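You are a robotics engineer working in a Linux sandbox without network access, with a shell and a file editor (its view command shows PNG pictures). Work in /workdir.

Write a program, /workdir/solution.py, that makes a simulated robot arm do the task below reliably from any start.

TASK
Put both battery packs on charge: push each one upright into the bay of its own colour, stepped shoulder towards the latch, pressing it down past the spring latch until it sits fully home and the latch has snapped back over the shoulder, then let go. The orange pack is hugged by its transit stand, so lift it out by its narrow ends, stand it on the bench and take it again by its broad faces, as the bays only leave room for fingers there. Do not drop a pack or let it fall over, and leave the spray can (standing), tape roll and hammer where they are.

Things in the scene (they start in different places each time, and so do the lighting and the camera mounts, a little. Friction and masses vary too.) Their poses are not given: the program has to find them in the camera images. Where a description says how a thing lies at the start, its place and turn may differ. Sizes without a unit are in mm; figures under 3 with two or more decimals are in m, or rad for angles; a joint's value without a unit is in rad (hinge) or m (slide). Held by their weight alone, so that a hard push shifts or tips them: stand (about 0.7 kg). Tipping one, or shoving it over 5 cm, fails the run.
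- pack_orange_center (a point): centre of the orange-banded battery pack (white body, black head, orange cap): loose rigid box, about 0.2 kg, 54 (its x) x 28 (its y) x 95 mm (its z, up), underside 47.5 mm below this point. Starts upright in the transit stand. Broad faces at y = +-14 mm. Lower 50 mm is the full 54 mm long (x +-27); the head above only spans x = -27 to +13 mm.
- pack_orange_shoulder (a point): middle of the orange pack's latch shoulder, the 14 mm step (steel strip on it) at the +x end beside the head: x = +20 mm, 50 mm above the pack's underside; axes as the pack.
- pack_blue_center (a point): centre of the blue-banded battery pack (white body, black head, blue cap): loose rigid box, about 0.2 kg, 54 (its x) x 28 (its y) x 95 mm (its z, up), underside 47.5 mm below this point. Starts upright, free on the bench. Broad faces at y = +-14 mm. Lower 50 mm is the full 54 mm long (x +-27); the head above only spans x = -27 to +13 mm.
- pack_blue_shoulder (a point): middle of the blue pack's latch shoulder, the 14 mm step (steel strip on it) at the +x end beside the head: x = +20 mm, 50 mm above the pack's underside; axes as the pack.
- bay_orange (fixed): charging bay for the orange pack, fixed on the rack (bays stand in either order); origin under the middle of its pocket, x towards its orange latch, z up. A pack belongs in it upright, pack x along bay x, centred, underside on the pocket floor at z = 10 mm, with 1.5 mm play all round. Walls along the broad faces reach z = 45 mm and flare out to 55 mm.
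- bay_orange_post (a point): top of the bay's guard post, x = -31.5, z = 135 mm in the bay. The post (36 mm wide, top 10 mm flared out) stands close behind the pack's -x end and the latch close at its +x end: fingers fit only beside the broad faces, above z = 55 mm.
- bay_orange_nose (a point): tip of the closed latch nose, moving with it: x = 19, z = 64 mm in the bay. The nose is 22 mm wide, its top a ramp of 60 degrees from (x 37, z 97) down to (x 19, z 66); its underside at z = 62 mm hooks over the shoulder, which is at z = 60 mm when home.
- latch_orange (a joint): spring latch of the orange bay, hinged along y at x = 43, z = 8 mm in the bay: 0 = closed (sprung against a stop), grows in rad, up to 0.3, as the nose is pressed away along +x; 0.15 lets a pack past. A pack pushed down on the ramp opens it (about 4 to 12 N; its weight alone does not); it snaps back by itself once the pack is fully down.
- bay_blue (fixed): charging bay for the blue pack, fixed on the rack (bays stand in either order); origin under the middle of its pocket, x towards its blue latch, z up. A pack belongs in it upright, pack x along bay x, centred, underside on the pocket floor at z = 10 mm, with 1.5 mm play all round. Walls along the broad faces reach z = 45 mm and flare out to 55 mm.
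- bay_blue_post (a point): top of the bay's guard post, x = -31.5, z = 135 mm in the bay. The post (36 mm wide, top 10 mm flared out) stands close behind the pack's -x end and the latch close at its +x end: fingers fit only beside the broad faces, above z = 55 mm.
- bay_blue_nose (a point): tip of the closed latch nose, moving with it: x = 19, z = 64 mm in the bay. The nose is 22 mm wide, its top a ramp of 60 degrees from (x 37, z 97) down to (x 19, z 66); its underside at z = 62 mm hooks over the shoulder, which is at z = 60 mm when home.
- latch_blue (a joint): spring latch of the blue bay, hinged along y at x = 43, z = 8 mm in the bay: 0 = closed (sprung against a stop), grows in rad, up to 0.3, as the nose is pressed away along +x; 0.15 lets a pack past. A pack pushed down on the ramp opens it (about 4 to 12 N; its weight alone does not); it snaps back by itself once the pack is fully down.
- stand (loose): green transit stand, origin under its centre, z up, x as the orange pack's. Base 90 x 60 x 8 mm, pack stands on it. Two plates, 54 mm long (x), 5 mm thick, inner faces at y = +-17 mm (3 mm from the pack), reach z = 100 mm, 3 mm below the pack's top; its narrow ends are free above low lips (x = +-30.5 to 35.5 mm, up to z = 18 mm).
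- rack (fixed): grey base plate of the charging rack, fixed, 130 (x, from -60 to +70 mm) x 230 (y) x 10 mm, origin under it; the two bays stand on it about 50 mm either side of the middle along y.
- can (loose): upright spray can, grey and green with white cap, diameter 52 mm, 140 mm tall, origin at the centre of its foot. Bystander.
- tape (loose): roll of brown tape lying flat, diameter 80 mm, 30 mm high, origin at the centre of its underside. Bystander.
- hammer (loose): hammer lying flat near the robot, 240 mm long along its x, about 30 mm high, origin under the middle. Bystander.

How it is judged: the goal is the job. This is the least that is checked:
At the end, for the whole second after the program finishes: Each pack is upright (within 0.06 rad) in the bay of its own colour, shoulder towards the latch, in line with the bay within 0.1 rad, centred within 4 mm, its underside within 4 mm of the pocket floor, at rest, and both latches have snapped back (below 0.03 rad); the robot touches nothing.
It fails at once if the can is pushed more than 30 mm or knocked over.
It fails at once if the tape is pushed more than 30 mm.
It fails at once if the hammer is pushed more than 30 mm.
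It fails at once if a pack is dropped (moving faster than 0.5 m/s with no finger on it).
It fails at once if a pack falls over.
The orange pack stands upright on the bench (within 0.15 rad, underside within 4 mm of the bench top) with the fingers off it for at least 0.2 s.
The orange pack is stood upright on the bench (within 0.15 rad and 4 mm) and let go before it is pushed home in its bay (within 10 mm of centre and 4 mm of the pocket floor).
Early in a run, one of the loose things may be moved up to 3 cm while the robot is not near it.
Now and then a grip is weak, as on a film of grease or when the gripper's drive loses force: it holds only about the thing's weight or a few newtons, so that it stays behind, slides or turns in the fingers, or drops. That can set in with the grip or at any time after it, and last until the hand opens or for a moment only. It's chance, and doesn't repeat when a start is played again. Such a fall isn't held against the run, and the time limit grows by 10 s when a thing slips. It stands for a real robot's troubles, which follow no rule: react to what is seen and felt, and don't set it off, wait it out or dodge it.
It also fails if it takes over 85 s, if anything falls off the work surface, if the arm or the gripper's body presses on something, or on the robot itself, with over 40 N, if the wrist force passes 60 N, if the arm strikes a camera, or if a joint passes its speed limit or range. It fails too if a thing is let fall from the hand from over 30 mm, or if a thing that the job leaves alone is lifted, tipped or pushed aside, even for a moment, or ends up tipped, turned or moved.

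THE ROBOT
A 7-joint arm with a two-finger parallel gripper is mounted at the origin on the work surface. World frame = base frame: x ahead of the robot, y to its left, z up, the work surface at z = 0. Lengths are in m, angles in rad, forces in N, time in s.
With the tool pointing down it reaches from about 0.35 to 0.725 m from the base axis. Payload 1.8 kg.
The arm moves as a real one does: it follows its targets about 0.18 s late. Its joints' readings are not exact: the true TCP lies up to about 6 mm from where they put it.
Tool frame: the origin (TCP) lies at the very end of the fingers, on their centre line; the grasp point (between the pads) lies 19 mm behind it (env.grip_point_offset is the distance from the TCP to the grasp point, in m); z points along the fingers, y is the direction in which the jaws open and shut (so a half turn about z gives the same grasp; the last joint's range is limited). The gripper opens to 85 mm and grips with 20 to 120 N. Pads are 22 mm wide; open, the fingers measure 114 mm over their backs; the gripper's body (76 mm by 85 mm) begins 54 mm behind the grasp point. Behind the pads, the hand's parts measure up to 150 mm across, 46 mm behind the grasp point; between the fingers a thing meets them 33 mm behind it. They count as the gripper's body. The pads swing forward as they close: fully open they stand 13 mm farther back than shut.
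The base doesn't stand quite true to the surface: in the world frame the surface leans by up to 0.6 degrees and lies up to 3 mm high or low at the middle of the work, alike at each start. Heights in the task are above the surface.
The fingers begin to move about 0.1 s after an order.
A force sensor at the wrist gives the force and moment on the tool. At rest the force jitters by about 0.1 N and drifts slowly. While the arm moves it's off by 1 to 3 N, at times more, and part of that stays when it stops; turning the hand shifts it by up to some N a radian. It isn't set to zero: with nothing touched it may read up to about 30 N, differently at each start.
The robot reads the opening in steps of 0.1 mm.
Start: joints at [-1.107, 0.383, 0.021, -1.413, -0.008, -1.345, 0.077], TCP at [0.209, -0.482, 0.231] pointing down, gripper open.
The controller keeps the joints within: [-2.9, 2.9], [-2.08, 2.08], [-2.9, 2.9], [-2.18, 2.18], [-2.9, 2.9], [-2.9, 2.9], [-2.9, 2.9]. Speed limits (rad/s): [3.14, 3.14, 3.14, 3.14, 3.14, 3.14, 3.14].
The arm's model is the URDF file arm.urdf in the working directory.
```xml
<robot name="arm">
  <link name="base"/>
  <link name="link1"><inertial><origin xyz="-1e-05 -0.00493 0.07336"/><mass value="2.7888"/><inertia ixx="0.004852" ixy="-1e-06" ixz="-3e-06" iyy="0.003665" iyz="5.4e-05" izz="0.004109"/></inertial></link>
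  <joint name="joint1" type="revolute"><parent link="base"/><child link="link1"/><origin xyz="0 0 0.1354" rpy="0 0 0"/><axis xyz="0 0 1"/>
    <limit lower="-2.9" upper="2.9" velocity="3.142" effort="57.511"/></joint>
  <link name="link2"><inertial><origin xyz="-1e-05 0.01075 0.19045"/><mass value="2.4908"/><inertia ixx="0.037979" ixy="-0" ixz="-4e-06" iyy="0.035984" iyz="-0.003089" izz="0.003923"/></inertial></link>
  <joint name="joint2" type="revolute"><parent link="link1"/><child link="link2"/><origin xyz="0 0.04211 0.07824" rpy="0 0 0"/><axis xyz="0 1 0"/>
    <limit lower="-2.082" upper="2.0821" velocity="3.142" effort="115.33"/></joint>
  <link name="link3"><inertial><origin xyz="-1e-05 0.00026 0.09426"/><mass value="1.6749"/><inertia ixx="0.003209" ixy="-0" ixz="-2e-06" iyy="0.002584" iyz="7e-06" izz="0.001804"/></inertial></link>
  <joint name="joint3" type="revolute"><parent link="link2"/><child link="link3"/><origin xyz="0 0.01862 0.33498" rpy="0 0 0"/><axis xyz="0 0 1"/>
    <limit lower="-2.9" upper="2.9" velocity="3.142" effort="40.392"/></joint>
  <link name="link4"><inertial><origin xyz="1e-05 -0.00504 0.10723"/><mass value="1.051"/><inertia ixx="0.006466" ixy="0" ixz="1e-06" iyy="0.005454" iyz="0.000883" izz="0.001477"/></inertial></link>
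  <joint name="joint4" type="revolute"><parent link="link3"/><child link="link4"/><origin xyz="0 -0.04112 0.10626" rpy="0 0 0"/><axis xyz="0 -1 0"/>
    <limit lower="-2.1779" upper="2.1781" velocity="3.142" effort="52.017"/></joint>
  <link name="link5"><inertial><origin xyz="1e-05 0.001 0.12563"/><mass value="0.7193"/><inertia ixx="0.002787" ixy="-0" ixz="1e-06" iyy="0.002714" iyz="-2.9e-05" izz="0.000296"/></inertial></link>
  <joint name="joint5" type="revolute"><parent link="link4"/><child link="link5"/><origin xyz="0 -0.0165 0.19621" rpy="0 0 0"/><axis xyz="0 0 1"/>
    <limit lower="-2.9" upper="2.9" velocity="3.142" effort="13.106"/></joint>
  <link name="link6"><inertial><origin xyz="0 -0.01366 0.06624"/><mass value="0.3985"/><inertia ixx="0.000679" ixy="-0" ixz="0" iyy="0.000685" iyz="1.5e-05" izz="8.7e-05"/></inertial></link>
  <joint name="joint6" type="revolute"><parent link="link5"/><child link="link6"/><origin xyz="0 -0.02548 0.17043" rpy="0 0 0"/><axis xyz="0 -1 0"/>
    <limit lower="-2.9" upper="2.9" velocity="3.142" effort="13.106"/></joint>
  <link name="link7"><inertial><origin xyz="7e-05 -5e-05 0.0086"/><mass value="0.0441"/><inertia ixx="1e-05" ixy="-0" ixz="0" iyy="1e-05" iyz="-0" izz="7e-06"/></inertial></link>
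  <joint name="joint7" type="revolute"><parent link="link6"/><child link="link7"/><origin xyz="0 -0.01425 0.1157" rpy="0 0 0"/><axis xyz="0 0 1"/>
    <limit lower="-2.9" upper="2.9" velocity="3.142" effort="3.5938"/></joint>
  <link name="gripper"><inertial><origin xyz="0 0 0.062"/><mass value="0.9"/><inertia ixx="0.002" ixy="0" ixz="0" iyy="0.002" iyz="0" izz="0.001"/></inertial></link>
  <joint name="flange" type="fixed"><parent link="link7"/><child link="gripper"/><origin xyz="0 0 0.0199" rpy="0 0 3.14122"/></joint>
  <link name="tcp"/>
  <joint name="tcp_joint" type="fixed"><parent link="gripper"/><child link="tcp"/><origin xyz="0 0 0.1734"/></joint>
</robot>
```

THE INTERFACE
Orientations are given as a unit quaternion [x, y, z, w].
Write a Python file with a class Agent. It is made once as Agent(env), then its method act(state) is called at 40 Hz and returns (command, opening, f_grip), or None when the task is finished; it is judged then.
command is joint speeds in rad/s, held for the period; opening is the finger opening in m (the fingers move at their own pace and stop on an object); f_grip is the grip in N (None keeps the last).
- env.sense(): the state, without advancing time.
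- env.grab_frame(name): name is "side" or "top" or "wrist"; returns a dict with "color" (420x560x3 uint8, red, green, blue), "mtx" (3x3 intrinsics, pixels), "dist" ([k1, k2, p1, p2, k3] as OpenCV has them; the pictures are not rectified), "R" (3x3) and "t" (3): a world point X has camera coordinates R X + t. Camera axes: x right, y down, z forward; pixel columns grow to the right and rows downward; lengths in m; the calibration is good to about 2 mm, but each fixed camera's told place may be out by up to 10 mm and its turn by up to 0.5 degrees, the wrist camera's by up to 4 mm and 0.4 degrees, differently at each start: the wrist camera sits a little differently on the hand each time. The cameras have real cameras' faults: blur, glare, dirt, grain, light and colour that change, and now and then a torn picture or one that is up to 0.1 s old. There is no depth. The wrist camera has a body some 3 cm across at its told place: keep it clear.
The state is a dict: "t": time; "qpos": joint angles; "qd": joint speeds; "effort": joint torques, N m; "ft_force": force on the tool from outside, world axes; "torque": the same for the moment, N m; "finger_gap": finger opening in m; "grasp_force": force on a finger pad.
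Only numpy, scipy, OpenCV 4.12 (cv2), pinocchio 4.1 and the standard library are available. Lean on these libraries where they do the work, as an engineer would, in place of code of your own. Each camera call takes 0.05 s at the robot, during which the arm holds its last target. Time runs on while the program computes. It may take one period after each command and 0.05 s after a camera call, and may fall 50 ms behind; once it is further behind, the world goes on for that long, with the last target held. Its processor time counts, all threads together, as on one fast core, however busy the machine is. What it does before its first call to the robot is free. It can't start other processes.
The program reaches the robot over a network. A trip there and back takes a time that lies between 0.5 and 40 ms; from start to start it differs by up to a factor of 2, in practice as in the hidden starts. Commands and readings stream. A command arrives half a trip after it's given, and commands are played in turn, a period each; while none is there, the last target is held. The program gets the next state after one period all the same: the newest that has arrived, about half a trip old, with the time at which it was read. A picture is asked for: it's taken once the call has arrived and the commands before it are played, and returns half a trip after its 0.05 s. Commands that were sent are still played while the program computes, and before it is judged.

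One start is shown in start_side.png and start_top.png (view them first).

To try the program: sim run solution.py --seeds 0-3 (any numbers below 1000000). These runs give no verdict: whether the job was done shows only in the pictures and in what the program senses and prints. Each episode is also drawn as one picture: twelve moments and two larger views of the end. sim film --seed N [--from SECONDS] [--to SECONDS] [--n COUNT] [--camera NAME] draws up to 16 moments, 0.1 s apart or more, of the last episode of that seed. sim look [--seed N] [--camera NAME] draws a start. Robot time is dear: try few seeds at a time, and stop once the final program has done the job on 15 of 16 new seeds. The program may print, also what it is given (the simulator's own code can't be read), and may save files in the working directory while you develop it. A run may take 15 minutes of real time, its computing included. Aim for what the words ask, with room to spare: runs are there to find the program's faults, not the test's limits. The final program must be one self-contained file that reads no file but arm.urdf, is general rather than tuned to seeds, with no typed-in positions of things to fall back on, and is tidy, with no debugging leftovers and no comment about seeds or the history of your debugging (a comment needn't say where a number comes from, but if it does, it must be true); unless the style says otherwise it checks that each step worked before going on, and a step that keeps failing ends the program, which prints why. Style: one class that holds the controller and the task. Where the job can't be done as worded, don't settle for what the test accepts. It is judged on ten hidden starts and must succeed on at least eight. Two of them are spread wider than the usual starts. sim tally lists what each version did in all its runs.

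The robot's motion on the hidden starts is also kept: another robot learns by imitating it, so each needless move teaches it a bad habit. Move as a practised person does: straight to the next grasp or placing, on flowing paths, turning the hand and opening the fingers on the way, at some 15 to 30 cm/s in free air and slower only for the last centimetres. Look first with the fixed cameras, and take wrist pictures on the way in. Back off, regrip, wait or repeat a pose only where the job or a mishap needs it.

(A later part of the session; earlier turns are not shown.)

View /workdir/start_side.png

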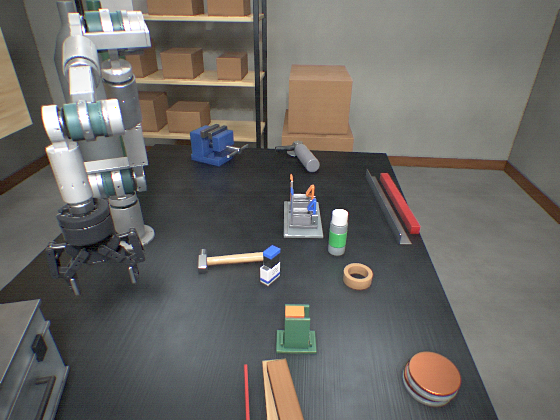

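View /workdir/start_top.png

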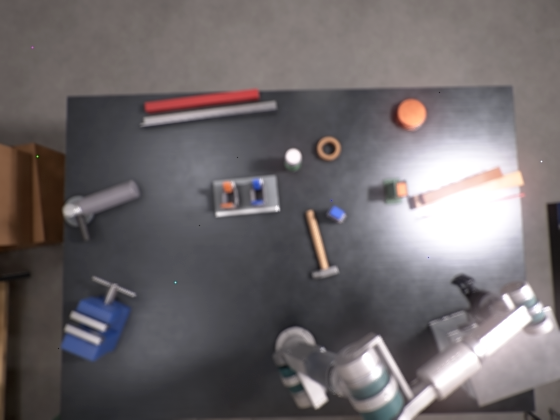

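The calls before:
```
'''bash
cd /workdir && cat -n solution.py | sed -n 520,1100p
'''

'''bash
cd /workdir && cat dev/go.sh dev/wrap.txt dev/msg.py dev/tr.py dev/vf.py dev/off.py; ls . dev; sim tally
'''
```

```text
   520	        T, give = prior @ pin.exp6(change[:6]).homogeneous, change[6]
   521	        expected = change * (np.abs(change) > 2.5 * np.array(spread))
   522	        kept, weight, step = self.outline(view, model, T, others)
   523	        if len(kept) < 12:
   524	            return 0.0, prior, 0.0
   525	        local, loose = model["points"][kept], model["give"][kept]
   526	        stiffness = np.diag(1 / np.square(spread))
   527	        for reach in (3, 2):
   528	            pixels, normals = self.pixels_and_normals(view, transform(T, local + give * loose),
   529	                                                      model["tangents"][kept] @ T[:3, :3].T)
   530	            offsets, seen = self.find_edges(view, pixels, normals, step, reach)
   531	            edges = pixels + offsets[:, None] * normals
   532	            for scale in (0.8, 0.55, 0.4):
   533	                nudged = local + give * loose + np.vstack([np.zeros(3), 0.1 * MM * np.eye(3)])[:, None]
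   534	                misses = ((edges - self.project(view, transform(T, nudged))) * normals).sum(2)
   535	                slope = (misses[0] - misses[1:]).T / (0.1 * MM)
   536	                J = np.c_[slope, np.cross(local, slope), (slope * loose).sum(1)]
   537	                weighted = J.T * (2 * weight * seen / (1 + (misses[0] / (scale * reach)) ** 2) ** 2)
   538	                moved = np.r_[pin.log6(inv(prior) @ T).vector, give] - expected
   539	                update = np.linalg.solve(weighted @ J + stiffness, weighted @ misses[0] - stiffness @ moved)
   540	                T, give = T @ pin.exp6(update[:6]).homogeneous, give + update[6]
   541	        return float(np.average(seen & (np.abs(misses[0]) < 1.2), weights=weight)), T, give
   542	
   543	    def calibrate_mount(self):
   544	        """Finds where the wrist camera really sits from the outlines of the wide open finger pads."""
   545	        view = dict(self.picture("wrist"), place=self.told_mount)
   546	        inner, bevel, outer = self.state["finger_gap"] / 2 + np.array([-0.2, 0.7, 7.5]) * MM
   547	        front, back, tip, root = np.array([11, -9.5, -15, -50.5]) * MM
   548	        pad = np.array([[(front, bevel, tip), (front, outer, tip)], [(front, bevel, root), (front, outer, root)],
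   549	                        [(front, outer, tip), (front, outer, root)], [(front, bevel, tip), (front, bevel, root)],
   550	                        [(front, inner, tip), (back, inner, tip)], [(back, inner, tip), (back, inner, root / 1.5)]])
   551	        start, end = np.concatenate([pad, pad * [1, -1, 1]]).swapaxes(0, 1)
   552	        points = np.linspace(start, end, 12, axis=1)[:, 1:-1]
   553	        normals = self.pixels_and_normals(view, points[:, 5], 0.1 * (end - start))[1]
   554	        image = np.log(cv2.GaussianBlur(view["rgb"].mean(2), (0, 0), 0.7) + 10)
   555	        gradient = np.dstack([cv2.Sobel(image, -1, 1, 0), cv2.Sobel(image, -1, 0, 1)])
   556	        shift = np.zeros(3)
   557	        for span, count in ((6.5 * MM, 21), (0.6 * MM, 7)):
   558	            shifts = shift + np.stack(np.meshgrid(*[np.linspace(-span, span, count)] * 3), -1).reshape(-1, 3)
   559	            shifts = shifts[norm(shifts, axis=1) < 7 * MM]
   560	            slopes = self.sample(gradient, self.project(view, points.reshape(-1, 3) - shifts[:, None]))
   561	            contrast = np.abs((slopes.reshape(len(shifts), *points.shape[:2], 2).mean(2) * normals).sum(2))
   562	            shift = shifts[np.log1p(contrast / 0.1).sum(1).argmax()]
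   563	        self.mount = pose(*shift) @ self.told_mount
   564	
   565	    # ---------------------------------------------------------------- measuring with the wrist camera
   566	
   567	    def in_view(self, model, T):
   568	        """Whether the wrist camera now looks at the whole model past the hand."""
   569	        x, y, depth = transform(inv(self.hand @ self.mount) @ T, model["corners"]).T
   570	        return (np.abs(x) < 1.05 * depth).all() and (y > -0.8 * depth).all() and (y < 0.3 * depth).all()
   571	
   572	    def scenery(self, without=None):
   573	        """The models that may hide part of a pack."""
   574	        things = [(self.rack_model, self.rack)] + [(self.pack_model[c], self.bay(c) @ pose(z=POCKET_FLOOR))
   575	                                                   for c in self.charging]
   576	        return [thing for thing in things if thing[0] is not without]
   577	
   578	    def measure_pack(self, view, colour):
   579	        """Updates the pose of a pack that is not held; it may have been moved since it was last seen."""
   580	        if self.in_bay(colour, self.packs[colour]):
   581	            quality, T, _ = self.fit(view, self.pack_model[colour], self.packs[colour], *BETWEEN_PADS[BROAD],
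   582	                                     self.scenery())
   583	        else:
   584	            quality, T = yield from self.fit_standing(view, colour)
   585	        if quality < GOOD_FIT:
   586	            return None
   587	        if self.in_stand(colour):
   588	            self.stand = T
   589	        self.packs[colour] = T
   590	        return T
   591	
   592	    def fit_standing(self, view, colour):
   593	        in_stand = self.in_stand(colour)
   594	        model = self.stand_model if in_stand else self.pack_model[colour]
   595	
   596	        def fit_from(T, turn=0.0):
   597	            guess = pose(*T[:2, 3], self.bench + in_stand * STAND_FLOOR, heading(T))
   598	            return self.fit(view, model, self.turned(guess, [turn])[0], *STANDING)[:2]
   599	
   600	        best = fit_from(self.packs[colour])
   601	        guess = pose(*best[1][:2, 3], self.bench + in_stand * STAND_FLOOR, heading(self.packs[colour]))
   602	        for turns, radius in (([0, -20, 20], 0.05), (span(90, 15), 0.015)):
   603	            if best[0] < SURE_FIT:
   604	                yield from self.breathe()
   605	                _, guess = yield from self.search([view], model, self.turned(guess, np.radians(turns)), radius)
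   606	                best = max(best, fit_from(guess), key=first)
   607	        if colour not in self.facing_known and best[0] > 0.5:
   608	            # The cap looks the same either way round: only the shoulder tells which way the pack faces.
   609	            yield from self.breathe()
   610	            reverse = fit_from(best[1], np.pi)
   611	            if reverse[0] > best[0]:
   612	                best = max(best, fit_from(reverse[1], np.pi), key=first)
   613	            if abs(best[0] - reverse[0]) > 0.05 and max(best[0], reverse[0]) > SURE_FIT:
   614	                best = max(best, reverse, key=first)
   615	                self.facing_known.add(colour)
   616	        return best
   617	
   618	    def measure_rack(self, view):
   619	        others = self.scenery(self.rack_model) + [(self.pack_model[self.held_colour], view["hand"] @ self.held)]
   620	        guess = pose(*self.rack[:2, 3], self.bench + RACK_TOP, heading(self.rack))
   621	        best = self.fit(view, self.rack_model, guess, *RACK, others)
   622	        if best[0] < GOOD_FIT:
   623	            yield from self.breathe()
   624	            turns = [guess @ pose(yaw=turn) for turn in (0, -0.08, 0.08)]
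   625	            _, guess = yield from self.search([view], self.rack_model, turns, 0.03)
   626	            best = max(best, self.fit(view, self.rack_model, guess, *RACK, others), key=first)
   627	        quality, T, widening = best
   628	        if quality < GOOD_FIT:
   629	            return None
   630	        self.rack = T
   631	        self.set_rack(self.orange_y + widening)
   632	        return T
   633	
   634	    def measure_held(self, view, others=()):
   635	        """Updates the held pack's pose in the hand, where it can slide along the pads and turn on them."""
   636	        model, guess = self.pack_model[self.held_colour], view["hand"] @ self.held
   637	        spread, slips = BETWEEN_PADS[self.held_width]
   638	        best = self.fit(view, model, guess, spread, slips[np.abs(slips / spread).max(1) < 1.0], others)
   639	        if best[0] < 0.88:
   640	            yield from self.breathe()
   641	            slipped = self.fit(view, model, guess, spread, slips, others)
   642	            if slipped[0] > best[0] + 0.08:
   643	                best = slipped
   644	        if best[0] < GOOD_FIT:
   645	            return None
   646	        self.held = inv(view["hand"]) @ best[1]
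   647	        return best[1]
   648	
   649	    def latch_angle(self, view, colour, pack):
   650	        """How far the latch stands open, or NaN if it can't be made out."""
   651	        quality, _, angle = self.fit(view, self.latch_model[colour], self.bay(colour), *LATCH,
   652	                                     [(self.pack_model[colour], pack)])
   653	        return angle if quality > 0.55 else np.nan
   654	
   655	    @staticmethod
   656	    def upright(T):
   657	        return pose(*T[:3, 3], heading(T))
   658	
   659	    # ---------------------------------------------------------------- arm control
   660	
   661	    def fk(self, q):
   662	        pin.framesForwardKinematics(self.arm, self.arm_data, q)
   663	        return self.arm_data.oMf[self.tcp_frame].homogeneous.copy()
   664	
   665	    @staticmethod
   666	    def twist(place):
   667	        """About the angle that the last joint takes for the hand's x, y, z and yaw, with the elbow up."""
   668	        return np.arctan2(place[1], place[0]) - place[3] + 0.08
   669	
   670	    def joint_speeds(self):
   671	        """Takes the joint target to the reference. The elbow swings out when the last joint runs short."""
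   672	        x, y, z, yaw, *tilt = self.ref
   673	        rotation = pin.exp3(np.array([*tilt, 0.0])) @ (pose(yaw=yaw) @ DOWN)[:3, :3]
   674	        twist = max(self.twist(self.ref), self.twist(self.goal), key=abs)
   675	        swing = -np.sign(twist) * np.clip(2.0 * (abs(twist) - 2.65), 0, 1.45)
   676	        q = self.target.copy()
   677	        q[2] += np.clip(4 * (swing - q[2]), -0.9, 0.9) * DT
   678	        others = [0, 1, 3, 4, 5, 6]
   679	        for _ in range(3):
   680	            T = self.fk(q)
   681	            error = np.r_[[x, y, z] - T[:3, 3], pin.log3(rotation @ T[:3, :3].T)]
   682	            J = pin.computeFrameJacobian(self.arm, self.arm_data, q, self.tcp_frame, pin.LOCAL_WORLD_ALIGNED)[:, others]
   683	            q[others] += np.linalg.solve(J.T @ J + 1e-4 * np.eye(6), J.T @ error)
   684	        q = np.clip(q, self.arm.lowerPositionLimit + 0.04, self.arm.upperPositionLimit - 0.04)
   685	        speeds = (q - self.target) / DT
   686	        speeds /= max(1.0, np.abs(speeds).max() / 2.4)
   687	        self.target += speeds * DT
   688	        return speeds
   689	
   690	    def advance_reference(self):
   691	        """Moves the reference one period towards the goal, within limits of speed and acceleration."""
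   692	        goal, speeds = self.travel_leg() if self.z_speed is None else (self.goal, (0.06, self.z_speed, TURN_SPEED))
   693	        axes = slice(0, 2), slice(2, 3), slice(3, 4), slice(4, 6)
   694	        for axis, limit, acceleration in zip(axes, (*speeds, 0.5), (0.9, 1.1, 6.0, 3.0)):
   695	            way = goal[axis] - self.ref[axis]
   696	            left = norm(way) + 1e-9
   697	            wanted = way / left * min(limit, np.sqrt(1.4 * acceleration * left), 10 * left)
   698	            change = wanted - self.speed[axis]
   699	            self.speed[axis] += change * min(1.0, acceleration * DT / (norm(change) + 1e-9))
   700	        self.ref += self.speed * DT
   701	
   702	    def travel_leg(self):
   703	        """The next stretch towards the goal: up and over what is in the way, turning meanwhile."""
   704	        way = self.goal - self.ref
   705	        left = norm(way[:2])
   706	        path = self.ref[:2] + np.linspace(0, 1, 40)[:, None] * way[:2]
   707	        needed = self.clear_height(path)
   708	        goal = self.goal.copy()
   709	        goal[2] = max(needed.max() + min(0.015, left), self.goal[2] + min(0.035, 3 * left))
   710	        blocked = np.flatnonzero(needed > self.ref[2] + 2 * MM)
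   711	        if len(blocked):
   712	            goal[:2] = path[max(blocked[0] - 1, 0)]
   713	            if blocked[0] == 0:
   714	                goal[3:] = self.ref[3:]
   715	        duration = max(left / FREE_SPEED, 1.1 * abs(way[3]) / TURN_SPEED, 0.05)
   716	        sink = np.clip((self.ref[2] - goal[2]) / duration, 0.02, 0.2) if left > 0.02 else 0.1
   717	        return goal, (max(left / duration, 0.1), 0.25 if goal[2] > self.ref[2] else sink,
   718	                      np.clip(1.4 * abs(way[3]) / duration, 0.3, TURN_SPEED))
   719	
   720	    def obstacles(self, without=None):
   721	        """The tall things on the bench as upright cylinders: centre, radius and height."""
   722	        things = [(self.can[:2, 3], 0.026, 0.14), (self.stand[:2, 3], 0.035, 0.1)]
   723	        things += [(self.bay(colour)[:2, 3], 0.045, self.rack[2, 3] + POST_TOP) for colour in NAMES]
   724	        for colour, T in self.packs.items():
   725	            if colour != without and (self.held is None or colour != self.held_colour):
   726	                corners = transform(T, self.pack_model[colour]["corners"])
   727	                middle = transform(T, np.array([0, 0, PACK_HEIGHT / 2]))[:2]
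   728	                things.append((middle, norm(corners[:, :2] - middle, axis=1).max(), corners[:, 2].max()))
   729	        return things
   730	
   731	    def clear_height(self, path):
   732	        """The least height of the TCP at which hand and load pass over each point of a path."""
   733	        hang = 0.0 if self.held is None else self.held[2, 3]
   734	        height = np.full(len(path), 0.045 + hang)
   735	        for centre, radius, top in self.obstacles():
   736	            distance = norm(path - centre, axis=1) - radius
   737	            height = np.maximum(height, np.where(distance < 0.06, top + hang + 0.012, 0))
   738	            height = np.maximum(height, np.where(distance < 0.1, top - 0.03, 0))
   739	        return height
   740	
   741	    def aim(self, hand, z_speed=None):
   742	        """Sets the goal: reached over the obstacles, or directly if a vertical speed is given."""
   743	        tilt = pin.log3(hand[:3, :3] @ (pose(yaw=heading(hand)) @ DOWN)[:3, :3].T)[:2]
   744	        self.goal, self.z_speed = np.r_[hand[:3, 3], self.yaw_for(hand), tilt], z_speed
   745	
   746	    def yaw_for(self, hand):
   747	        """The hand's yaw, in the turn nearest to the present goal that the last joint allows."""
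   748	        yaw = self.goal[3] + wrap(heading(hand) - self.goal[3])
   749	        twist = self.twist([*hand[:3, 3], yaw])
   750	        limit = 3.5 if abs(yaw - self.goal[3]) < 0.5 else np.pi
   751	        return yaw if abs(twist) < limit else yaw + twist - wrap(twist)
   752	
   753	    def halt(self):
   754	        """Stops the reference. If it leads the hand downwards it is taken back, to relieve a contact."""
< truncated lines 236-319 >
...rts if GRIP_HEIGHT + rise < top + 3 * MM])
   839	        return room
   840	
   841	    def take(self, colour, width):
   842	        """Grips an upright pack's head, from above or from where the fingers already are."""
   843	        offset = self.hand[:3, 3] - self.grip_pose(colour, width)[:3, 3]
   844	        if norm(offset[:2]) < 0.012 and offset[2] < 0.022 and lean(self.hand @ DOWN) < 0.15:
   845	            yield from self.shift_round(colour, width)
   846	        else:
   847	            yield from self.reach_down(colour, width)
   848	        if self.in_stand(colour):
   849	            self.bench = self.stand[2, 3] - STAND_FLOOR
   850	        yield from self.close_on(colour, width)
   851	
   852	    def reach_down(self, colour, width):
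   853	        what = f"reaching for the {NAMES[colour]} pack"
   854	        self.opening = width + 0.018
   855	        rise = PACK_HEIGHT - GRIP_HEIGHT + 0.015
   856	        yield from self.approach(lambda: pose(z=rise) @ self.grip_pose(colour, width),
   857	                                 lambda: self.in_view(self.pack_model[colour], self.packs[colour]),
   858	                                 lambda view: self.measure_pack(view, colour), what)
   859	        self.zero_force()
   860	        self.aim(self.grip_pose(colour, width), 0.09)
   861	        yield from self.wait(lambda: self.hand[2, 3] < self.goal[2] + 5 * MM, what, max_force=9.0)
   862	
   863	    def shift_round(self, colour, width):
   864	        """Moves the open fingers round the head of the pack just let go, to a new grip."""
   865	        what = f"changing the grip on the {NAMES[colour]} pack"
   866	        grip = self.grip_pose(colour, width)
   867	        if abs(wrap(heading(grip) - heading(self.hand))) > 0.3:
   868	            self.opening = 0.068
   869	            yield from self.wait(lambda: self.state["finger_gap"] > 0.054, what)
   870	        self.zero_force()
   871	        self.aim(grip, 0.06)
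   872	        yield from self.wait(lambda: self.off_goal() < 0.012, what, max_force=14.0)
   873	        self.opening = min(self.opening, width + 0.018)
   874	        for _ in range(2):
   875	            if (yield from self.measure_pack(self.picture("wrist"), colour)) is not None:
   876	                break
   877	            yield from self.pause(0.1)
   878	        else:
   879	            raise RuntimeError(f"the {NAMES[colour]} pack is not where it was let go")
   880	        self.aim(self.grip_pose(colour, width), 0.06)
   881	        yield from self.wait(lambda: self.off_goal() < 0.003 and abs(self.hand[2, 3] - self.goal[2]) < 0.004,
   882	                             what, max_force=14.0)
   883	
   884	    def close_on(self, colour, width):
   885	        self.opening, gaps = 0.0, []
   886	
   887	        def closed():
   888	            gaps.append(self.state["finger_gap"])
   889	            return len(gaps) > 8 and gaps[-3] - gaps[-1] < 0.3 * MM and gaps[0] - gaps[-1] > 2 * MM
   890	
   891	        yield from self.wait(closed, "closing the fingers", 2.0, 45.0)
   892	        if abs(gaps[-1] - width) > 4 * MM:
   893	            raise RuntimeError(f"the fingers closed to {gaps[-1] / MM:.0f} mm, not on the {NAMES[colour]} pack")
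   894	        # The pads centre the head and square it to the jaws.
   895	        held = inv(self.hand) @ self.packs[colour]
   896	        head = transform(held, np.array([HEAD_X, 0, GRIP_HEIGHT]))
   897	        across = held[:3, 0 if width == NARROW else 1]
   898	        held[:3, :3] = pin.exp3(np.cross(across, [0, np.sign(across[1]), 0])) @ held[:3, :3]
   899	        held[:3, 3] = head * [1, 0, 1] - held[:3, :3] @ [HEAD_X, 0, GRIP_HEIGHT]
   900	        self.held, self.held_colour, self.held_width = held, colour, width
   901	
   902	    # ---------------------------------------------------------------- standing a pack on the bench
   903	
   904	    def free_spot(self, colour):
   905	        """The place on the way to the pack's bay that leaves room for standing it and turning the hand."""
   906	        points = np.dstack([CELLS, np.full(CELLS.shape[:2], 0.015)])
   907	        busy = np.zeros(CELLS.shape[:2], bool)
   908	        for view in self.views:
   909	            busy |= self.sample(view["busy"], self.project(view, points)) > 0.5
   910	        room = cv2.distanceTransform(np.uint8(~busy), cv2.DIST_L2, 5) * CELL - 0.03
   911	        room = np.minimum(room, self.distance_to_rack() - 0.03)
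   912	        for centre, radius, top in self.obstacles():
   913	            room = np.minimum(room, norm(CELLS - centre, axis=2) - radius - (0.075 if top > 0.11 else 0.052))
   914	        way = norm(CELLS - self.hand[:2, 3], axis=2) + norm(CELLS - self.bay(colour)[:2, 3], axis=2)
   915	        cost = way + 15 * np.maximum(0.05 - room, 0) - 0.3 * np.minimum(room, 0.08)
   916	        cost[(CELL_RADIUS < 0.39) | (CELL_RADIUS > 0.68)] = np.inf
   917	        best = np.unravel_index(cost.argmin(), cost.shape)
   918	        if room[best] < 0.012:
   919	            raise RuntimeError("there is no free spot on the bench")
   920	        return pose(*CELLS[best], self.bench, heading(self.rack))
   921	
   922	    def set_down(self, place, what):
   923	        """Lowers the held pack on to a place, creeping over the last millimetres until it bears, and lets go."""
   924	        self.zero_force()
   925	        self.aim(place @ inv(self.held), CREEP)
   926	        height = self.goal[2]
   927	        self.goal[2] -= 0.012
   928	
   929	        def step():
   930	            self.z_speed = np.interp(self.ref[2] - height, [3 * MM, 0.03], [CREEP, 0.16])
   931	            bearing = 4.5 if self.hand[2, 3] < height + 8 * MM else 8.0
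   932	            return self.force()[2] > bearing or self.hand[2, 3] < height - 9 * MM
   933	
   934	        yield from self.wait(step, what)
   935	        self.halt()
   936	        if self.hand[2, 3] > height + 0.015:
   937	            raise RuntimeError(f"something was in the way while {what}")
   938	        # Without a felt touch the pack has slid up between weak fingers, and so it stands all the same.
   939	        slid = min(0.0, self.hand[2, 3] - height + 4 * MM)
   940	        self.held = inv(self.hand) @ pose(z=-slid) @ self.hand @ self.held
   941	        yield from self.let_go(self.held_width + 0.028)
   942	
   943	    def stand_on_bench(self, colour):
   944	        """Carries the held pack to a free spot and stands it there, facing like its bay."""
   945	        what = f"standing the {NAMES[colour]} pack on the bench"
   946	        place = self.free_spot(colour)
   947	        self.aim(pose(z=0.03) @ place @ inv(self.held))
   948	        yield from self.wait(lambda: self.over(self.packs[colour]) is False or self.off_goal() < 0.03, what, firm=True)
   949	        yield from self.wait(lambda: norm(self.goal[:2] - self.ref[:2]) < 0.03, what)
   950	        yield from self.measure_held(self.picture("wrist"))
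   951	        self.aim(pose(z=0.03) @ place @ inv(self.held))
   952	        yield from self.wait(lambda: norm((self.goal - self.ref)[:2]) < 0.004 and self.off_goal() < 0.04, what)
   953	        yield from self.set_down(place, what)
   954	        self.bench = np.clip(self.packs[colour][2, 3], self.bench - 3 * MM, self.bench + 3 * MM)
   955	
   956	    def over(self, place):
   957	        """Whether the held pack is still headed for a point right above a place."""
   958	        return bool(norm(self.ref[:2] - (place @ inv(self.held))[:2, 3]) < 0.012)
   959	
   960	    # ---------------------------------------------------------------- putting a pack in its bay
   961	
   962	    def carry_to_bay(self, colour):
   963	        def hover():
   964	            return self.bay(colour) @ pose(z=POST_TOP + 0.012) @ inv(self.held)
   965	
   966	        def measure(view):
   967	            if (yield from self.measure_held(view)) is None:
   968	                return None
   969	            yield from self.breathe()
   970	            return (yield from self.measure_rack(view))
   971	
   972	        what = f"carrying the {NAMES[colour]} pack to its bay"
   973	        yield from self.approach(hover, lambda: self.in_view(self.rack_model, self.rack), measure, what)
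   974	
   975	    def press_home(self, colour):
   976	        """Presses the held pack down its bay, giving way sideways, until it bears on the pocket floor."""
   977	        what = f"pressing the {NAMES[colour]} pack home"
   978	        bay, dodge = self.bay(colour), np.zeros(2)
   979	        home = (bay @ pose(z=POCKET_FLOOR) @ inv(self.held))[2, 3]
   980	        self.zero_force()
   981	
   982	        def step():
   983	            force, height = self.force(), POCKET_FLOOR + self.ref[2] - home
   984	            sideways = force[:2] @ bay[:2, :2]
   985	            dodge[:] += 0.8 * MM * DT * np.sign(sideways) * np.maximum(np.abs(sideways) - [5, 3], 0)
   986	            speed = np.interp(height, [POCKET_FLOOR + 2 * MM, POCKET_FLOOR + 0.014, RAMP + 0.005, RAMP + 0.025],
   987	                              [CREEP, 0.06, 0.06, 0.1])
   988	            self.aim(bay @ pose(*dodge, height) @ inv(self.held), speed * np.clip((22 - force[2]) / 12, 0.1, 1))
   989	            self.goal[2] = home - 0.01
   990	            return force[2] > (12 if self.hand[2, 3] < home + 4 * MM else 22) or self.hand[2, 3] < home - 5 * MM
   991	
   992	        yield from self.wait(step, what, 8.0, 40.0)
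   993	        bears = self.force()[2] > 12
   994	        self.halt()
   995	        view, hang = self.picture("wrist"), self.held[2, 3]
   996	        yield from self.measure_held(view, self.scenery())
   997	        pack = view["hand"] @ self.held
   998	        height, angle = (inv(bay) @ pack)[2, 3] - POCKET_FLOOR, self.latch_angle(view, colour, pack)
   999	        latched = angle < 0.05 and height < 0.012 or bears and height < 0.005 and not angle > 0.1
  1000	        if not latched and bears and self.held[2, 3] > hang - 0.006:
  1001	            raise RuntimeError(f"the pack jammed while {what}")
  1002	        yield from self.let_go(0.042)
  1003	        if not latched:
  1004	            raise RuntimeError(f"the pack slid in the fingers while {what}")
  1005	        del self.packs[colour]
  1006	        self.charging.append(colour)
  1007	
  1008	    # ---------------------------------------------------------------- mishaps
  1009	
  1010	    def recover(self, colour):
  1011	        """Gets back to a state to go on from: the pack's pose known, or the pack firmly held over its bay."""
  1012	        self.halt()
  1013	        if self.held is not None:
  1014	            yield from self.pause(0.25)
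  1015	            yield from self.measure_held(self.picture("wrist"), [(self.empty_stand_model, self.stand)])
  1016	            if self.over(self.packs[colour]) and not self.in_bay(colour, self.packs[colour]):
  1017	                yield from self.set_down(self.packs[colour], "putting the pack back")
  1018	            elif self.state["t"] > self.firm_at + 0.2 or self.held_width == NARROW:
  1019	                self.firm_at = np.inf
  1020	                yield from self.stand_on_bench(colour)
  1021	        elif self.state["finger_gap"] < BROAD + 5 * MM or not self.in_bay(colour, self.packs[colour]):
  1022	            yield from self.look_for(colour)
  1023	
  1024	    def look_for(self, colour):
  1025	        self.opening = max(self.opening, 0.05)
  1026	        self.goal[2], self.z_speed = max(self.goal[2], self.clear_height(self.goal[None, :2])[0] + 0.03), 0.15
  1027	        yield from self.wait(lambda: self.hand[2, 3] > self.goal[2] - 0.005, "backing off", max_force=np.inf)
  1028	        yield from self.pause(0.3)
  1029	        if (yield from self.measure_pack(self.picture("wrist"), colour)) is None:
  1030	            raise RuntimeError("lost")
  1031	
  1032	    # ---------------------------------------------------------------- the task
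  1033	
  1034	    def survey(self):
  1035	        yield from self.take_overview()
  1036	        self.calibrate_mount()
  1037	        stand_score, self.stand = yield from self.find_stand()
  1038	        rack_score, self.rack = yield from self.find_rack()
  1039	        blue_score, blue = yield from self.find_blue()
  1040	        can_score, self.can = yield from self.find_can()
  1041	        self.packs = {ORANGE: self.stand, BLUE: blue}
  1042	
  1043	    def put_on_charge(self, colour):
  1044	        if self.held is None and self.in_bay(colour, self.packs[colour]):
  1045	            yield from self.take(colour, BROAD)
  1046	        else:
  1047	            if self.held is None:
  1048	                hemmed_in = self.room_for(colour, BROAD) < min(0.008, self.room_for(colour, NARROW))
  1049	                if self.in_stand(colour) or hemmed_in:
  1050	                    yield from self.take(colour, NARROW)
  1051	                    yield from self.stand_on_bench(colour)
  1052	                yield from self.take(colour, BROAD)
  1053	            yield from self.carry_to_bay(colour)
  1054	        yield from self.press_home(colour)
  1055	
  1056	    def charge(self, colour):
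  1057	        for attempt in range(TRIES):
  1058	            try:
  1059	                if attempt:
  1060	                    yield from self.recover(colour)
  1061	                yield from self.put_on_charge(colour)
  1062	                return
  1063	            except RuntimeError as trouble:
  1064	                print(f"{self.state['t']:.1f} s: {trouble}")
  1065	        raise RuntimeError(f"the {NAMES[colour]} pack is not on charge after {TRIES} tries")
  1066	
  1067	    def run(self):
  1068	        yield from self.survey()
  1069	        yield
  1070	        # The controller's joint target sets out from the start joints, which the readings miss a little.
  1071	        at_start = np.abs(self.state["qpos"] - START_JOINTS).max() < 0.02
  1072	        self.target = np.array(START_JOINTS if at_start else self.state["qpos"], float)
  1073	        hand = self.fk(self.target)
  1074	        self.ref = np.r_[hand[:3, 3], heading(hand), hand[1, 2], -hand[0, 2]]
  1075	        self.goal = self.ref.copy()
  1076	        self.zero_force()
  1077	        try:
  1078	            for colour in (ORANGE, BLUE):
  1079	                yield from self.charge(colour)
  1080	                self.goal[2], self.z_speed = self.rack[2, 3] + POST_TOP + 0.025, 0.25
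  1081	                if colour == ORANGE:
  1082	                    yield from self.take_overview()
  1083	                    _, self.packs[BLUE] = yield from self.find_blue()
  1084	                    _, self.can = yield from self.find_can()
  1085	            yield from self.wait(lambda: self.hand[2, 3] > self.goal[2] - 0.01, "leaving")
  1086	        except RuntimeError as trouble:
  1087	            print("Giving up:", trouble)
  1088	            self.halt()
  1089	            yield
```

```text
#!/bin/bash
cd /workdir; cat solution.py dev/wrap.txt > dev/logged.py
sim run dev/logged.py --seeds $1 > dev/last.log 2>&1; grep -v "r_[0-9]*.pkl" dev/last.log | grep -v "printed:"
python3 - <<'P'
import re,os
for b in re.split(r'(?m)^(?=seed \d+:)',open('/workdir/dev/last.log').read()):
    m=re.match(r'seed (\d+):.*?(/workdir/dev/data/r_\d+.pkl)',b,re.S)
    if m: os.rename(m[2],f'/workdir/dev/data/run_{m[1]}.pkl')
P


# ---- development logging only
import pickle, traceback
def _show(T): return np.r_[T[:3,3]*1000,np.degrees(pin.rpy.matrixToRpy(T[:3,:3]))].round(1).tolist()
_Base=Agent
class Agent(_Base):
    def __init__(s,env):
        s.L=[];s.F=[];s.fits=[];s.msgs=[];super().__init__(env)
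    def note(s,*a): s.msgs.append('%.2f '%s.state['t']+' '.join(str(_show(x)) if isinstance(x,np.ndarray) and x.shape==(4,4) else '%.3f'%x if isinstance(x,float) else str(x) for x in a))
    def picture(s,c):
        v=super().picture(c);v['i']=len(s.F);s.F.append({**{k:v[k] for k in v if k!='rgb'},'cam':c,'time':s.state['t'],'st':s.state});return v
    def fit(s,view,model,prior,spread,tr,others=()):
        r=super().fit(view,model,prior,spread,tr,others)
        name=[n for n,m in (('stand',s.stand_model),('rack',s.rack_model),('orange',s.pack_model[ORANGE]),('blue',s.pack_model[BLUE]),('other',model)) if m is model][0]
        held=name in('orange','blue') and s.held is not None
        s.fits.append((view['i'],name,model,prior,spread,others,r))
        s.note('  fit',view['i'],name+('(hand)' if held else ''),'q=%.2f'%r[0],DOWN@inv(view['hand'])@r[1] if held else r[1],'give %.4f'%r[2],'off %.1f z %.0f'%(1e3*s.off_goal(),1e3*s.hand[2,3]));return r
    def wait(s,done,what,*a,**k):
        if not s.L or what!=s.L[-1]['what']: s.note(what)
        s.what=what
        return super().wait(done,what,*a,**k)
    def act(s,st):
        try: r=super().act(st)
        except Exception: s.note(traceback.format_exc());print(s.msgs[-1]);r=None
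        s.L.append(dict(st,what=getattr(s,'what',''),hand=s.hand,ref=None if s.ref is None else s.ref.copy(),tare=s.tare,opening=s.opening,held=s.held is not None,cpu=time.process_time()-s.period_start))
        if r is None:
            f='/workdir/dev/data/r_%d.pkl'%int(time.time()*1e6)
            s.note('mount',s.mount@inv(s.told_mount),'half spacing',s.orange_y*1000)
            ev=[l for l in s.L if l['held'] and l['grasp_force']<60]
            if ev: print('weak:',' '.join('%.2f:%d'%(l['t'],l['grasp_force']) for l in ev[::max(1,len(ev)//10)]),ev[0]['what'],'z %.0f'%(ev[0]['hand'][2,3]*1e3))
            print('charging',s.charging,'pictures',len(s.F))
            pickle.dump(dict(L=s.L,F=s.F,fits=s.fits,msgs=s.msgs,mount=s.mount,told=s.told_mount),open(f,'wb'));print(f)
        return r
import sys,pickle
for s in sys.argv[1:]: print("== seed",s);print("\n".join(pickle.load(open(f"/workdir/dev/data/run_{s}.pkl","rb"))["msgs"]))
import sys
from u import *
np.set_printoptions(precision=1,suppress=True,linewidth=200,floatmode='fixed')
D=load('run_'+sys.argv[1]);a,b=map(float,sys.argv[2:4]);n=int(sys.argv[4]) if len(sys.argv)>4 else 2
for l in [l for l in D['L'] if a<=l['t']<=b and l['ref'] is not None][::n]:
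    print('%.2f'%l['t'],'ref',l['ref'][:3]*1e3,'%.1f'%np.degrees(l['ref'][3]),'err',(l['hand'][:3,3]-l['ref'][:3])*1e3,'F',l['ft_force']-l['tare'],'gap %.1f g %.0f'%(l['finger_gap']*1e3,l['grasp_force']),l['what'][:14])
from off import *
def view_of(f):
    v=dict(f);grey=np.median(v["color"][::8,::8].reshape(-1,3),axis=0)+8;v['rgb']=v['color']*np.float32(grey.mean()/grey);return v
A=Agent(None)
def overlay(v,items,size=600,crop=None):
    pts=[]
    for m,T,others in items:
        k,w,step=A.outline(v,m,T,others)
        if len(k)==0: continue
        p,n=A.pixels_and_normals(v,transform(T,m['points'][k]),m['tangents'][k]@T[:3,:3].T);o,s=A.find_edges(v,p,n,step,3);pts+=list(zip(p,p+o[:,None]*n,s))
    P=np.array([p[0] for p in pts]) if pts else np.array([[100,100],[400,400]]);lo=P.min(0)-20;z=size/max(P.max(0)+20-lo)
    g=200/np.percentile(v['color'],99)
    im=cv2.warpAffine(cv2.convertScaleAbs(v['color'],alpha=max(g,1)),np.array([[z,0,-lo[0]*z],[0,z,-lo[1]*z]]),(size,size),flags=cv2.INTER_CUBIC)
    for a,b,s in pts:
        a=tuple(np.round((a-lo)*z).astype(int));b=tuple(np.round((b-lo)*z).astype(int));cv2.circle(im,a,2,(0,255,0) if s else (255,0,255),-1)
        if s: cv2.line(im,a,b,(255,255,0))
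    return im
if __name__=='__main__':
    ims=[]
    for arg in sys.argv[1:]:
        s,idx=arg.split(':');D=load('run_'+s)
        for i in map(int,idx.split(',')):
            best={}
            for f in D['fits']:
                if f[0]==i and (f[1] not in best or f[6][0]>best[f[1]][6][0]): best[f[1]]=f
            im=overlay(view_of(D['F'][i]),[(f[2],f[6][1],f[5]) for f in best.values()]);cv2.putText(im,f'{s}:{i} '+' '.join('%.2f'%f[6][0] for f in best.values()),(5,20),0,.7,(255,255,0),2);ims.append(im)
    save('w',grid(ims,3))
import os,sys,time; os.chdir('/workdir'); sys.path[:0]=['/workdir','/workdir/dev']
from u import *
from solution import *
import solution
class Env:
    def __init__(s,D): s.D=D
    def grab_frame(s,c): return s.D[c+'0']
    def sense(s): return s.D['st']
def run(g):
    try:
        while True: next(g)
    except StopIteration as e: return e.value
def show(T): return np.r_[T[:3,3]*1000,np.degrees(pin.rpy.matrixToRpy(T[:3,:3]))].round(1)
def wire(a,v,im,m,T,z,o,col=(0,255,255)):
    c=(a.project(v,transform(T,m['corners']))-o+.5)*z
    for p in c: cv2.circle(im,tuple(p.astype(int)),1,col,-1)
.:
arm.urdf
dev
pics
solution.py
start_side.png
start_top.png

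dev:
ba.py
base.py
data
fly.py
go.sh
last.log
logged.py
msg.py
o.png
off.py
p0.log
probe0.py
shape.py
side.png
t_coarse.py
t_fit.py
t_flip.py
t_ik.py
t_pad.py
t_pad2.py
t_shape.py
top.png
tr.py
u.py
vf.py
vis.py
w.png
w2.png
wrap.txt
version 1, dev/probe0.py: 2 runs, on seeds 0-1; peak wrist force 0 N, highest fall 0 mm, largest shift of a thing to be left alone 0 mm
version 2, dev/probe0.py: 16 runs, on seeds 2-17; peak wrist force 0 N, highest fall 0 mm, largest shift of a thing to be left alone 0 mm
version 3, dev/fly.py: 1 runs, on seeds 5; peak wrist force 2 N, highest fall 0 mm, largest shift of a thing to be left alone 0 mm
version 4, dev/logged.py: 1 runs, on seeds 5; peak wrist force 12 N, highest fall 0 mm, largest shift of a thing to be left alone 3 mm
version 5, dev/logged.py: 1 runs, on seeds 5; peak wrist force 19 N, highest fall 0 mm, largest shift of a thing to be left alone 1 mm
version 6, dev/logged.py: 4 runs, on seeds 0-3; peak wrist force 34 N, highest fall 4 mm, largest shift of a thing to be left alone 2 mm
version 7, dev/logged.py: 4 runs, on seeds 0-2,4; peak wrist force 22 N, highest fall 0 mm, largest shift of a thing to be left alone 2 mm
version 8, dev/logged.py: 8 runs, on seeds 6-13; peak wrist force 19 N, highest fall 0 mm, largest shift of a thing to be left alone 4 mm
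The program as it stands hasn't run.
```

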